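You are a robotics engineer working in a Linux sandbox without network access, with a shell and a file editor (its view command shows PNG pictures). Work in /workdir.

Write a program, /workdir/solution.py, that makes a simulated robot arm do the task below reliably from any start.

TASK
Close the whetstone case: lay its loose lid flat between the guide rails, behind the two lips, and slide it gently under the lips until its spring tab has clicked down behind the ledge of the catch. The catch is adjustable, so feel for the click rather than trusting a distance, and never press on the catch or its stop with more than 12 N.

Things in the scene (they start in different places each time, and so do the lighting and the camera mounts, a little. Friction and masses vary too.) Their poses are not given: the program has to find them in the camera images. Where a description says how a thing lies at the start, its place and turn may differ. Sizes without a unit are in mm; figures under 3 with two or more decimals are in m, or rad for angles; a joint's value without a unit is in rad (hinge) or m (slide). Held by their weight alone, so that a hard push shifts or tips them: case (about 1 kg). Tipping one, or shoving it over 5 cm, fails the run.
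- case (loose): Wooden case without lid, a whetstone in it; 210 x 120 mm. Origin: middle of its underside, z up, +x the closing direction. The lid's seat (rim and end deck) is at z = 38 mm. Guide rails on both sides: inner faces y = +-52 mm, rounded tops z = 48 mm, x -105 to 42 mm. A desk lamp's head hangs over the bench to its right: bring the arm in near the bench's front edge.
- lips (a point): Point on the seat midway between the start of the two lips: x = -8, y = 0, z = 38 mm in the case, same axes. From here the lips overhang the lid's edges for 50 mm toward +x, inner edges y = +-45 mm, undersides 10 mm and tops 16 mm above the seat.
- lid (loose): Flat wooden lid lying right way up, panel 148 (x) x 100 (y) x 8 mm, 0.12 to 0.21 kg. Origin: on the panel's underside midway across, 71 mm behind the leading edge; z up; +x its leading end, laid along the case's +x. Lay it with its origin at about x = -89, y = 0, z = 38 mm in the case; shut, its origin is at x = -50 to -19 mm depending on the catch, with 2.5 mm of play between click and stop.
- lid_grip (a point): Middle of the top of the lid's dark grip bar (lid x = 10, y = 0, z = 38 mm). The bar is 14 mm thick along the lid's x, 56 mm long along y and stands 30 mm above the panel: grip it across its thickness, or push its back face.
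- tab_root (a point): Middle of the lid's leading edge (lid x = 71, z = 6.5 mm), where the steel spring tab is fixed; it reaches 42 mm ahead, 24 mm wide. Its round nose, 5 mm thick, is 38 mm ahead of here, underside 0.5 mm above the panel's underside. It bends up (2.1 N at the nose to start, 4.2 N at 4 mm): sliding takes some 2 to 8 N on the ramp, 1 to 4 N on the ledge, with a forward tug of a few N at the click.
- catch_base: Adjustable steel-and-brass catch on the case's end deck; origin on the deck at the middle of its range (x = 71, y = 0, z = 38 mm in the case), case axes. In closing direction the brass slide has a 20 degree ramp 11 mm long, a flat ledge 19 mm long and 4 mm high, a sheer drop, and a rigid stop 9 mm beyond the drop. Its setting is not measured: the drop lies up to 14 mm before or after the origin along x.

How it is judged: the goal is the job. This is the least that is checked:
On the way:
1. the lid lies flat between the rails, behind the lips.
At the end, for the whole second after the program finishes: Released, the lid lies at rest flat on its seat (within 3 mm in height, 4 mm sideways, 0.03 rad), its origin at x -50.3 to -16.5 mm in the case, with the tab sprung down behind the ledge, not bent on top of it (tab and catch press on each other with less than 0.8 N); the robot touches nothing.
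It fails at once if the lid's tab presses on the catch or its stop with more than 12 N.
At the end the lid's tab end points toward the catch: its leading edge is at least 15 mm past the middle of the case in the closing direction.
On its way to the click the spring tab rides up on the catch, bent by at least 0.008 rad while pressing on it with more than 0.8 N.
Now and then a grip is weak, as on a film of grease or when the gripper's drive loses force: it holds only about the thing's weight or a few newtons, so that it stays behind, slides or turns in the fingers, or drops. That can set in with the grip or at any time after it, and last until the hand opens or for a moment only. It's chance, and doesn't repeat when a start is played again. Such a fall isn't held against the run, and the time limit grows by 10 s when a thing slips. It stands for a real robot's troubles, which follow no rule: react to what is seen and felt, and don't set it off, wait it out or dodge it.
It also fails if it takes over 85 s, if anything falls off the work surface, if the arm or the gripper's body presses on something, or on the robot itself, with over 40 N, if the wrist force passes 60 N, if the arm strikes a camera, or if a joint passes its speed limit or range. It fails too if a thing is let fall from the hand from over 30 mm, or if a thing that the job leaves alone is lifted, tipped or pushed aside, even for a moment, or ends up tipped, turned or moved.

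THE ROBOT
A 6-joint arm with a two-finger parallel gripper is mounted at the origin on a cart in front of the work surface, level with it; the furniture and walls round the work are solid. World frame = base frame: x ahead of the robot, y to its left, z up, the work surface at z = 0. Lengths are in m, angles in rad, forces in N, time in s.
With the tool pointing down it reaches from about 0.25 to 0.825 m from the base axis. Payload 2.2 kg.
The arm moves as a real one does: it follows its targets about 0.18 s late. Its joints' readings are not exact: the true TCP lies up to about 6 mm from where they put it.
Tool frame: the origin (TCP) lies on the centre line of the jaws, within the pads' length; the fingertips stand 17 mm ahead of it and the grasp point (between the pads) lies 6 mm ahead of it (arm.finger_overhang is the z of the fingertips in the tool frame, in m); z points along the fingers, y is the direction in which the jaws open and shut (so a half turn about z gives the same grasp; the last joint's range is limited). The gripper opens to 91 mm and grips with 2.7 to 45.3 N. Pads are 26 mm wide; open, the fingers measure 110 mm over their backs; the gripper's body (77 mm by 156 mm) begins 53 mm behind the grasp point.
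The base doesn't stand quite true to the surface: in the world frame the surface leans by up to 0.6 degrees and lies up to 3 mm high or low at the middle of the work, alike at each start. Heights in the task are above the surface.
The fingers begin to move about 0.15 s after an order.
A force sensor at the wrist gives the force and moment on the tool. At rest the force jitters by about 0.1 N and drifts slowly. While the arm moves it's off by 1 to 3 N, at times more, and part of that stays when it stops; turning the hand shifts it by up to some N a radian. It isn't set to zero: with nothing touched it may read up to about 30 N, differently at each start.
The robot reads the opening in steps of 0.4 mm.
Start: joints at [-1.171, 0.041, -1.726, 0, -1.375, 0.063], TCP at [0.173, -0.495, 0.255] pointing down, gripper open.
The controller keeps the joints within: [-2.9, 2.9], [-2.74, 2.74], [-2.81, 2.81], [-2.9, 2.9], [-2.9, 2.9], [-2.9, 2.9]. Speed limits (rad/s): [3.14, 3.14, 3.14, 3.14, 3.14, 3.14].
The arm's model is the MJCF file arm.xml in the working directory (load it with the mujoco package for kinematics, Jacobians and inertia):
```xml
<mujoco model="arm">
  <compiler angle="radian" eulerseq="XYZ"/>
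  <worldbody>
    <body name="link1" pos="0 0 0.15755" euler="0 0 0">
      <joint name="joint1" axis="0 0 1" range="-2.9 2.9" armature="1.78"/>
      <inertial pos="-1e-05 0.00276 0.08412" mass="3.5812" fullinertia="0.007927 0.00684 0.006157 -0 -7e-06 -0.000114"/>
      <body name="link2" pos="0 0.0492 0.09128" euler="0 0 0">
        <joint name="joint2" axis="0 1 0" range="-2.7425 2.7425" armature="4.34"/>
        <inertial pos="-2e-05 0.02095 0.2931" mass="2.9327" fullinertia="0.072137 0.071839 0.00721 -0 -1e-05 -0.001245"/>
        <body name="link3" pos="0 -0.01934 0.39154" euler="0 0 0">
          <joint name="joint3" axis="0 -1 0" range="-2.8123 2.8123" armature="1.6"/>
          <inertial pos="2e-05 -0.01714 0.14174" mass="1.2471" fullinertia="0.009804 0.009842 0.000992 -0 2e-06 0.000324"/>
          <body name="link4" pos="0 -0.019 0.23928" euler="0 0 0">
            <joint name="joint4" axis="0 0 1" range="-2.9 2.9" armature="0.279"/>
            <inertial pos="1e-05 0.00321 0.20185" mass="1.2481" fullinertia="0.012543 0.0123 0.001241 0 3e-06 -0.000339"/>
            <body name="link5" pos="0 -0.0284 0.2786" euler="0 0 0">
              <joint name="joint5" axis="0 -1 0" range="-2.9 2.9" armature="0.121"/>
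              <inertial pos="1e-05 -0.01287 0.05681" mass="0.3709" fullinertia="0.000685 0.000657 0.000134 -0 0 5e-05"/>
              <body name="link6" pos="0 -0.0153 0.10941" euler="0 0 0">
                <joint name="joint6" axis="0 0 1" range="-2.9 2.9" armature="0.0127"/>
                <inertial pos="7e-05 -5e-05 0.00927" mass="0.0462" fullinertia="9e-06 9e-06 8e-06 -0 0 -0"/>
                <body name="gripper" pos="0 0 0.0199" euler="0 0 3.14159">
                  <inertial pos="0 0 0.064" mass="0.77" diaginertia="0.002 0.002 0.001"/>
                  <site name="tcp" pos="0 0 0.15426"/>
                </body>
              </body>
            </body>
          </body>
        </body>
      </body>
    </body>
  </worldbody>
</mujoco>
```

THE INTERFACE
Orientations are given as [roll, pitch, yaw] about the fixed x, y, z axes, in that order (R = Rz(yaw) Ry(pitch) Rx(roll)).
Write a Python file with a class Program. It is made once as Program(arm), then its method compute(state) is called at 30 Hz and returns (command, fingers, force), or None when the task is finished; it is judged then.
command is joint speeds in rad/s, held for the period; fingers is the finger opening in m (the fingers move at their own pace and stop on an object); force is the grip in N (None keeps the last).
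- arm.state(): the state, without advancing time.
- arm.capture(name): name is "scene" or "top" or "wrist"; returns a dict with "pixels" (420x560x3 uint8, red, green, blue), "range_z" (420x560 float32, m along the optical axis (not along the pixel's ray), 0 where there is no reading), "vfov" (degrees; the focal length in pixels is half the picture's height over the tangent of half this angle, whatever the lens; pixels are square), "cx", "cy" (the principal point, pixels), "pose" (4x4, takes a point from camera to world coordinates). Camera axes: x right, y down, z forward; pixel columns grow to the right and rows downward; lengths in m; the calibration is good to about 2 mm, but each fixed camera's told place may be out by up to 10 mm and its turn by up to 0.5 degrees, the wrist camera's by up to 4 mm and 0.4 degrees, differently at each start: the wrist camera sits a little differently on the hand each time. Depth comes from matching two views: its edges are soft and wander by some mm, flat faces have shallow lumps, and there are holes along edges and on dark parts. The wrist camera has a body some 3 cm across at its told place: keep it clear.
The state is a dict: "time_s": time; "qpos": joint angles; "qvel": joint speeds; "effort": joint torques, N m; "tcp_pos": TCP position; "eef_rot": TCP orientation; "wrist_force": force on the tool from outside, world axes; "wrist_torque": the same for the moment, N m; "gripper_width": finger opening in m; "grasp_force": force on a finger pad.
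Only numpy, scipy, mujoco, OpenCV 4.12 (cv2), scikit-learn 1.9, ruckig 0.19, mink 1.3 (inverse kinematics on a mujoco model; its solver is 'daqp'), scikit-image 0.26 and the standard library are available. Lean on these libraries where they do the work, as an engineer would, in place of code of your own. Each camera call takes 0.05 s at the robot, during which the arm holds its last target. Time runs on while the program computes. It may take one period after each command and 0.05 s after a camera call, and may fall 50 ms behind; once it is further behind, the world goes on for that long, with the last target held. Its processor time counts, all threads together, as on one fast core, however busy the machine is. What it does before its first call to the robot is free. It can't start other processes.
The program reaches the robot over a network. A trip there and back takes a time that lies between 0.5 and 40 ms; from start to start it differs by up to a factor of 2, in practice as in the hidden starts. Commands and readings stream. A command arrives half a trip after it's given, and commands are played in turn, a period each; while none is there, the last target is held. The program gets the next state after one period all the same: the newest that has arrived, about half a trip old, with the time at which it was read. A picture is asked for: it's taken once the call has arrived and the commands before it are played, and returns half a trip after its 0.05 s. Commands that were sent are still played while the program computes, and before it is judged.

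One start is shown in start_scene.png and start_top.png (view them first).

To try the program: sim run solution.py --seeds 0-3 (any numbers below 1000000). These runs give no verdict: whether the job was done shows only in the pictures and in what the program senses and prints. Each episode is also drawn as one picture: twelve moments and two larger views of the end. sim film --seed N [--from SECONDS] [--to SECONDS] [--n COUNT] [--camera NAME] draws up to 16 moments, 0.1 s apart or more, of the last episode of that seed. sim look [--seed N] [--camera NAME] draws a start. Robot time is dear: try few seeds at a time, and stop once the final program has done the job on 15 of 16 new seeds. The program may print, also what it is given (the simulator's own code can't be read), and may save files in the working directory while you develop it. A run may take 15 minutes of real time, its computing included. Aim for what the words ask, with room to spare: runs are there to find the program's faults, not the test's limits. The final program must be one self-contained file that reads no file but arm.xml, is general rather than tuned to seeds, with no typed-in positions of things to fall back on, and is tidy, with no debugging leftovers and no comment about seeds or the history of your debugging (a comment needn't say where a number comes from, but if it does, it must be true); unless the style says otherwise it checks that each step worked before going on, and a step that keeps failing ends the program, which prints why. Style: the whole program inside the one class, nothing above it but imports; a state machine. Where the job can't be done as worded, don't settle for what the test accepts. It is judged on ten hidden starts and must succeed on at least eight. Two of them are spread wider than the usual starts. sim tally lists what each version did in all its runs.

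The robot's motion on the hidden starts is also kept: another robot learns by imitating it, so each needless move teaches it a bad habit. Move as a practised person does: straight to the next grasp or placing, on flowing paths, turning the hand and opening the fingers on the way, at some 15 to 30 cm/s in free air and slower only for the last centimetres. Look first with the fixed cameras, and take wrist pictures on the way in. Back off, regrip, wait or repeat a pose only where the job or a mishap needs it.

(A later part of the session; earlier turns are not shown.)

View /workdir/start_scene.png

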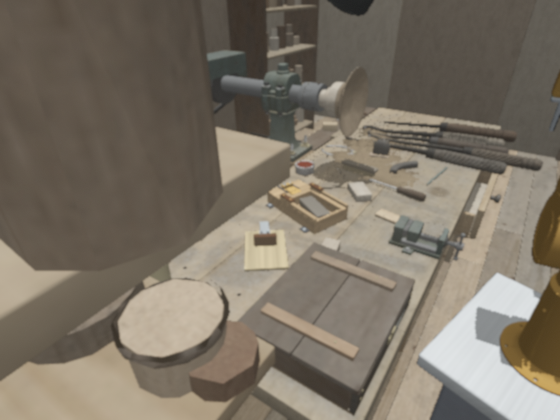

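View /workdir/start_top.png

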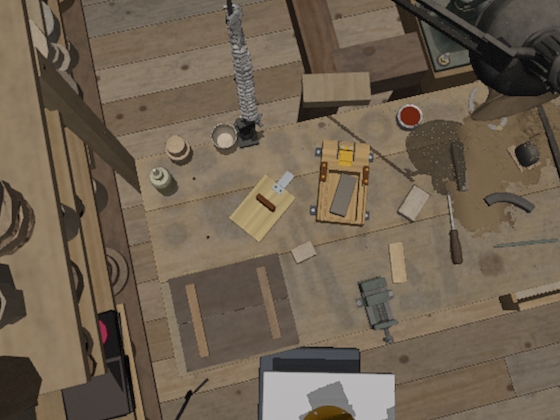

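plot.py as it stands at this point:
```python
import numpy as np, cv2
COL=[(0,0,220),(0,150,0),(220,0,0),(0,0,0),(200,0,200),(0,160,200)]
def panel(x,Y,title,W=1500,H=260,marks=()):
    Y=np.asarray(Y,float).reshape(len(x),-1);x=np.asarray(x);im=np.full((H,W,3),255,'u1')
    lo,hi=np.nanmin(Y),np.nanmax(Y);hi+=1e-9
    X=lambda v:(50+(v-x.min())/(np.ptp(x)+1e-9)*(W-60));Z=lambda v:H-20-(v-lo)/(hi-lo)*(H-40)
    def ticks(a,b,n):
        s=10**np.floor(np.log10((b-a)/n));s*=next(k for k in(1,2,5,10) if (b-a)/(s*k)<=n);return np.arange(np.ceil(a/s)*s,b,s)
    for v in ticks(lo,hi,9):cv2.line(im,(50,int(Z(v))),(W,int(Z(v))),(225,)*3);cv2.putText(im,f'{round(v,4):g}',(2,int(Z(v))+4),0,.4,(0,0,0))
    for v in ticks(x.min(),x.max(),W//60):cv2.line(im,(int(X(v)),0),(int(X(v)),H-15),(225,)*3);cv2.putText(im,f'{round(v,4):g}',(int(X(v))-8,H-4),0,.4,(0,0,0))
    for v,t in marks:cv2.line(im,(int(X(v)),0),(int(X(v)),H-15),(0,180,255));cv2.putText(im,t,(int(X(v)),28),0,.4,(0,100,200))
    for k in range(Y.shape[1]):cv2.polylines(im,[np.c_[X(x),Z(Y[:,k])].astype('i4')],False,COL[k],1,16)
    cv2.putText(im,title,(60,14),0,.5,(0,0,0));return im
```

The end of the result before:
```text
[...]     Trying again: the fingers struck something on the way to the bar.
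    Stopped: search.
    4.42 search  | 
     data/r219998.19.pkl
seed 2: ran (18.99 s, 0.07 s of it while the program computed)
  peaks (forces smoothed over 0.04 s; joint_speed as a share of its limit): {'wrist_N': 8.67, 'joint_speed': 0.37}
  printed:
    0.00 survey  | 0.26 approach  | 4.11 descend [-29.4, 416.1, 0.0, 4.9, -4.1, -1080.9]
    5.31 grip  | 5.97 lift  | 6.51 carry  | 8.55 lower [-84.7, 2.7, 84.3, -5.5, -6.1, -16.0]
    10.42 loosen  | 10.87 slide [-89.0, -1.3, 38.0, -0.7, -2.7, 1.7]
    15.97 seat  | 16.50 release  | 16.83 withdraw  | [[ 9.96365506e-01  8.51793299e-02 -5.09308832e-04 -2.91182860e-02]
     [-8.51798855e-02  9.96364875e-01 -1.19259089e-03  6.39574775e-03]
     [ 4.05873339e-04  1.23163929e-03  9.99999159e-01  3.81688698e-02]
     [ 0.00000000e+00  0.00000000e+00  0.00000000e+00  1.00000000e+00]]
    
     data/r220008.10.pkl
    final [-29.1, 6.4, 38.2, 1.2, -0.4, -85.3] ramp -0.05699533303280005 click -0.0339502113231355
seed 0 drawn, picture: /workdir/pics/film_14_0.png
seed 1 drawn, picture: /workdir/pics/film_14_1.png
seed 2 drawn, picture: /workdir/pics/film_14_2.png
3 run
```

```bash
cd /workdir; cat > t6.py <<'E'
import numpy as np, pickle, sys, cv2
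from plot import panel
o=[]
for f in sys.argv[1:]:
    pics,log=pickle.load(open(f,'rb'))
    L=[l for l in log if l['name'] in('lower','loosen','slide','seat','release')]
    if not L: continue
    A=lambda k:np.array([l[k] for l in L]);t=A('time_s');nm=A('name');C=L[-1]['case'];i=np.argmax(nm=='slide')
    F=(A('wrist_force')-A('wrist_force')[i])@C[:3,:3];M=(A('wrist_torque')-A('wrist_torque')[i])@C[:3,:3]
    marks=[(t[k],nm[k]) for k in range(1,len(t)) if nm[k]!=nm[k-1]]
    x=(A('tcp_pos')-C[:3,3])@C[:3,0]*1e3-11.25
    o.append(np.hstack([panel(t,np.c_[F,M[:,1]/.16],f+' F xyz, My/.16',W=900,H=330,marks=marks),panel(x[i:],np.c_[-F[i:,0],F[i:,1:],M[i:,1]/.16,A('gripper_width')[i:].clip(0,.02)*1e3-16.5],'vs x',W=900,H=330)]))
cv2.imwrite('pics/a.png',np.vstack(o))
E
python t6.py data/r220006.07.pkl data/r220008.10.pkl
python - <<'E'
import pickle,numpy as np,cv2
np.set_printoptions(precision=4,suppress=True,linewidth=170)
pics,log=pickle.load(open('data/r219998.19.pkl','rb'))
for l in log[-36:]: print(round(l['time_s'],2),l['name'],l['tcp_pos'],l['cmd'],l['wrist_force'].round(1),l['wrist_torque'].round(2))
p2,_=pickle.load(open('data/r220008.10.pkl','rb'))
cv2.imwrite('pics/b.png',np.hstack([pics[-1]['pixels'],p2[-2]['pixels'],p2[-1]['pixels']])[...,::-1])
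E
```

View /workdir/pics/a.png

View /workdir/pics/b.png

View /workdir/pics/film_14_1.png

```text
3.18 approach [0.4859 0.1272 0.1719] [0.5175 0.186  0.163  3.1416 0.0001 0.3608] [ 1.5 -8.9 -4.5] [-0.02  0.05 -0.14]
3.22 approach [0.4901 0.1354 0.1708] [0.5217 0.1942 0.1619 3.1416 0.0001 0.3801] [ 2.4 -8.3 -5.2] [-0.02  0.05 -0.13]
3.25 approach [0.4942 0.1437 0.1698] [0.5258 0.2024 0.1608 3.1416 0.0001 0.3991] [ 2.1 -7.4 -5.3] [-0.02  0.05 -0.14]
3.28 approach [0.4984 0.1519 0.1687] [0.5296 0.2102 0.1594 3.1416 0.0001 0.4169] [ 2.2 -8.  -5. ] [-0.03  0.04 -0.14]
3.32 approach [0.5026 0.1602 0.1676] [0.533  0.2176 0.1576 3.1416 0.0001 0.4321] [ 1.2 -8.6 -5.1] [-0.02  0.05 -0.14]
3.35 approach [0.5068 0.1684 0.1666] [0.5356 0.2241 0.1552 3.1416 0.0001 0.4439] [ 0.1 -9.6 -4.9] [-0.02  0.05 -0.14]
3.38 approach [0.511  0.1766 0.1655] [0.5375 0.2298 0.1519 3.1416 0.0001 0.4519] [  1.5 -10.   -4.8] [-0.02  0.05 -0.14]
3.42 approach [0.5151 0.1848 0.1644] [0.5387 0.2346 0.1479 3.1416 0.0001 0.4572] [ 3.  -8.4 -2.9] [-0.02  0.05 -0.13]
3.45 approach [0.5192 0.1928 0.1632] [0.5395 0.2385 0.1433 3.1416 0.0001 0.4609] [ 1.6 -8.1 -3. ] [-0.01  0.04 -0.15]
3.48 approach [0.523  0.2006 0.1617] [0.5402 0.2416 0.1384 3.1416 0.0001 0.464 ] [ 2.4 -8.3 -4.6] [-0.01  0.03 -0.14]
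3.52 approach [0.5264 0.208  0.1599] [0.5408 0.2437 0.1334 3.1416 0.0001 0.4672] [-0.5 -8.5 -3.5] [-0.01  0.02 -0.14]
3.55 approach [0.5294 0.2149 0.1577] [0.5415 0.245  0.1284 3.1416 0.0001 0.4703] [ 1.3 -7.7 -4.7] [ 0.01  0.01 -0.14]
3.58 approach [0.5319 0.2211 0.1548] [0.5421 0.2456 0.1234 3.1416 0.0001 0.4734] [ 1.5 -8.4 -5.2] [ 0.01  0.03 -0.13]
3.62 approach [0.5338 0.2265 0.1514] [0.5428 0.2459 0.1184 3.1416 0.0001 0.4766] [ 2.3 -8.2 -5. ] [ 0.02  0.03 -0.14]
3.73 descend [0.5375 0.2385 0.1376] [ 0.5434  0.2459  0.1134  3.1415 -0.0001  0.4799] [ 2.5 -7.4 -5.4] [ 0.02  0.04 -0.14]
3.76 descend [0.5381 0.2405 0.1336] [ 0.5438  0.2459  0.1082  3.1414 -0.0003  0.4841] [ 2.4 -7.7 -5.2] [ 0.02  0.05 -0.14]
3.79 descend [0.5387 0.2418 0.1303] [ 0.544   0.2462  0.1029  3.1413 -0.0005  0.4889] [ 2.2 -8.  -4.4] [-0.01  0.06 -0.15]
3.83 descend [0.5395 0.2429 0.1274] [ 0.5441  0.2468  0.0977  3.1412 -0.0007  0.4931] [ 1.6 -8.4 -4.5] [-0.02  0.07 -0.14]
3.86 descend [0.5405 0.2438 0.1245] [ 0.5442  0.2476  0.0924  3.1411 -0.0008  0.496 ] [ 1.2 -8.2 -4.3] [-0.02  0.05 -0.15]
3.89 descend [0.5416 0.2445 0.1211] [ 0.5443  0.2482  0.0871  3.141  -0.001   0.4987] [ 0.9 -8.7 -4.1] [-0.02  0.05 -0.14]
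3.92 descend [0.5428 0.2452 0.1176] [ 0.5444  0.2486  0.0818  3.1409 -0.0011  0.5013] [ 0.4 -8.5 -5.2] [-0.03  0.06 -0.15]
3.96 descend [0.5441 0.246  0.1138] [ 0.5445  0.249   0.0764  3.1409 -0.0012  0.504 ] [ 0.8 -8.4 -5.6] [-0.04  0.05 -0.15]
3.99 descend [0.5453 0.2469 0.1097] [ 0.5447  0.2494  0.0711  3.1408 -0.0014  0.5065] [ 0.5 -8.3 -4.2] [-0.04  0.06 -0.14]
4.03 descend [0.5466 0.2478 0.1055] [ 0.5447  0.2498  0.0661  3.1407 -0.0015  0.5089] [ 0.5 -8.  -4.5] [-0.04  0.06 -0.15]
4.06 descend [0.5478 0.2489 0.1012] [ 0.5448  0.2501  0.0614  3.1407 -0.0016  0.511 ] [ 2.5 -7.7 -3.5] [-0.01  0.03 -0.14]
4.09 descend [0.5486 0.2497 0.0964] [ 0.5449  0.2504  0.0575  3.1406 -0.0017  0.5128] [ 2.1 -8.3 -4.1] [-0.01  0.04 -0.15]
4.12 descend [0.5487 0.2502 0.091 ] [ 0.545   0.2506  0.0544  3.1406 -0.0018  0.5143] [ 1.7 -8.5 -3.6] [-0.02  0.04 -0.14]
4.16 descend [0.5485 0.2506 0.0853] [ 0.545   0.2509  0.0521  3.1405 -0.0019  0.5157] [ 2.2 -8.2 -3.5] [-0.03  0.03 -0.14]
4.19 descend [0.548  0.2508 0.0795] [ 0.5451  0.2511  0.0506  3.1405 -0.0019  0.517 ] [ 1.1 -8.8 -4.4] [-0.02  0.05 -0.15]
4.22 descend [0.5475 0.2509 0.0739] [ 0.5451  0.2513  0.0495  3.1404 -0.002   0.5183] [ 2. -9. -5.] [-0.03  0.05 -0.15]
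4.26 descend [0.547  0.251  0.0687] [ 0.5452  0.2515  0.0488  3.1404 -0.0021  0.5196] [ 1.7 -9.4 -4.5] [-0.03  0.05 -0.15]
4.29 descend [0.5465 0.2511 0.0641] [ 0.5453  0.2517  0.0481  3.1403 -0.0022  0.5209] [ 1.9 -8.4 -4.3] [-0.04  0.06 -0.15]
4.33 descend [0.5461 0.2512 0.0602] [ 0.5453  0.2519  0.0472  3.1403 -0.0022  0.5221] [ 1.8 -8.5 -4.6] [-0.03  0.06 -0.14]
4.36 descend [0.5459 0.2513 0.0571] [ 0.5454  0.252   0.0459  3.1403 -0.0023  0.5233] [ 2.3 -8.7 -3.6] [-0.04  0.06 -0.14]
4.39 descend [0.546  0.2515 0.0556] [ 0.5454  0.2522  0.0443  3.1402 -0.0024  0.5244] [-1.8 -8.8 17.2] [-0.71  0.61 -0.28]
4.42 search [0.546  0.2515 0.0555] [ 0.5454  0.2522  0.0443  3.1402 -0.0024  0.5244] [-6.8 -9.2 30.9] [-0.98  1.21 -0.37]
```

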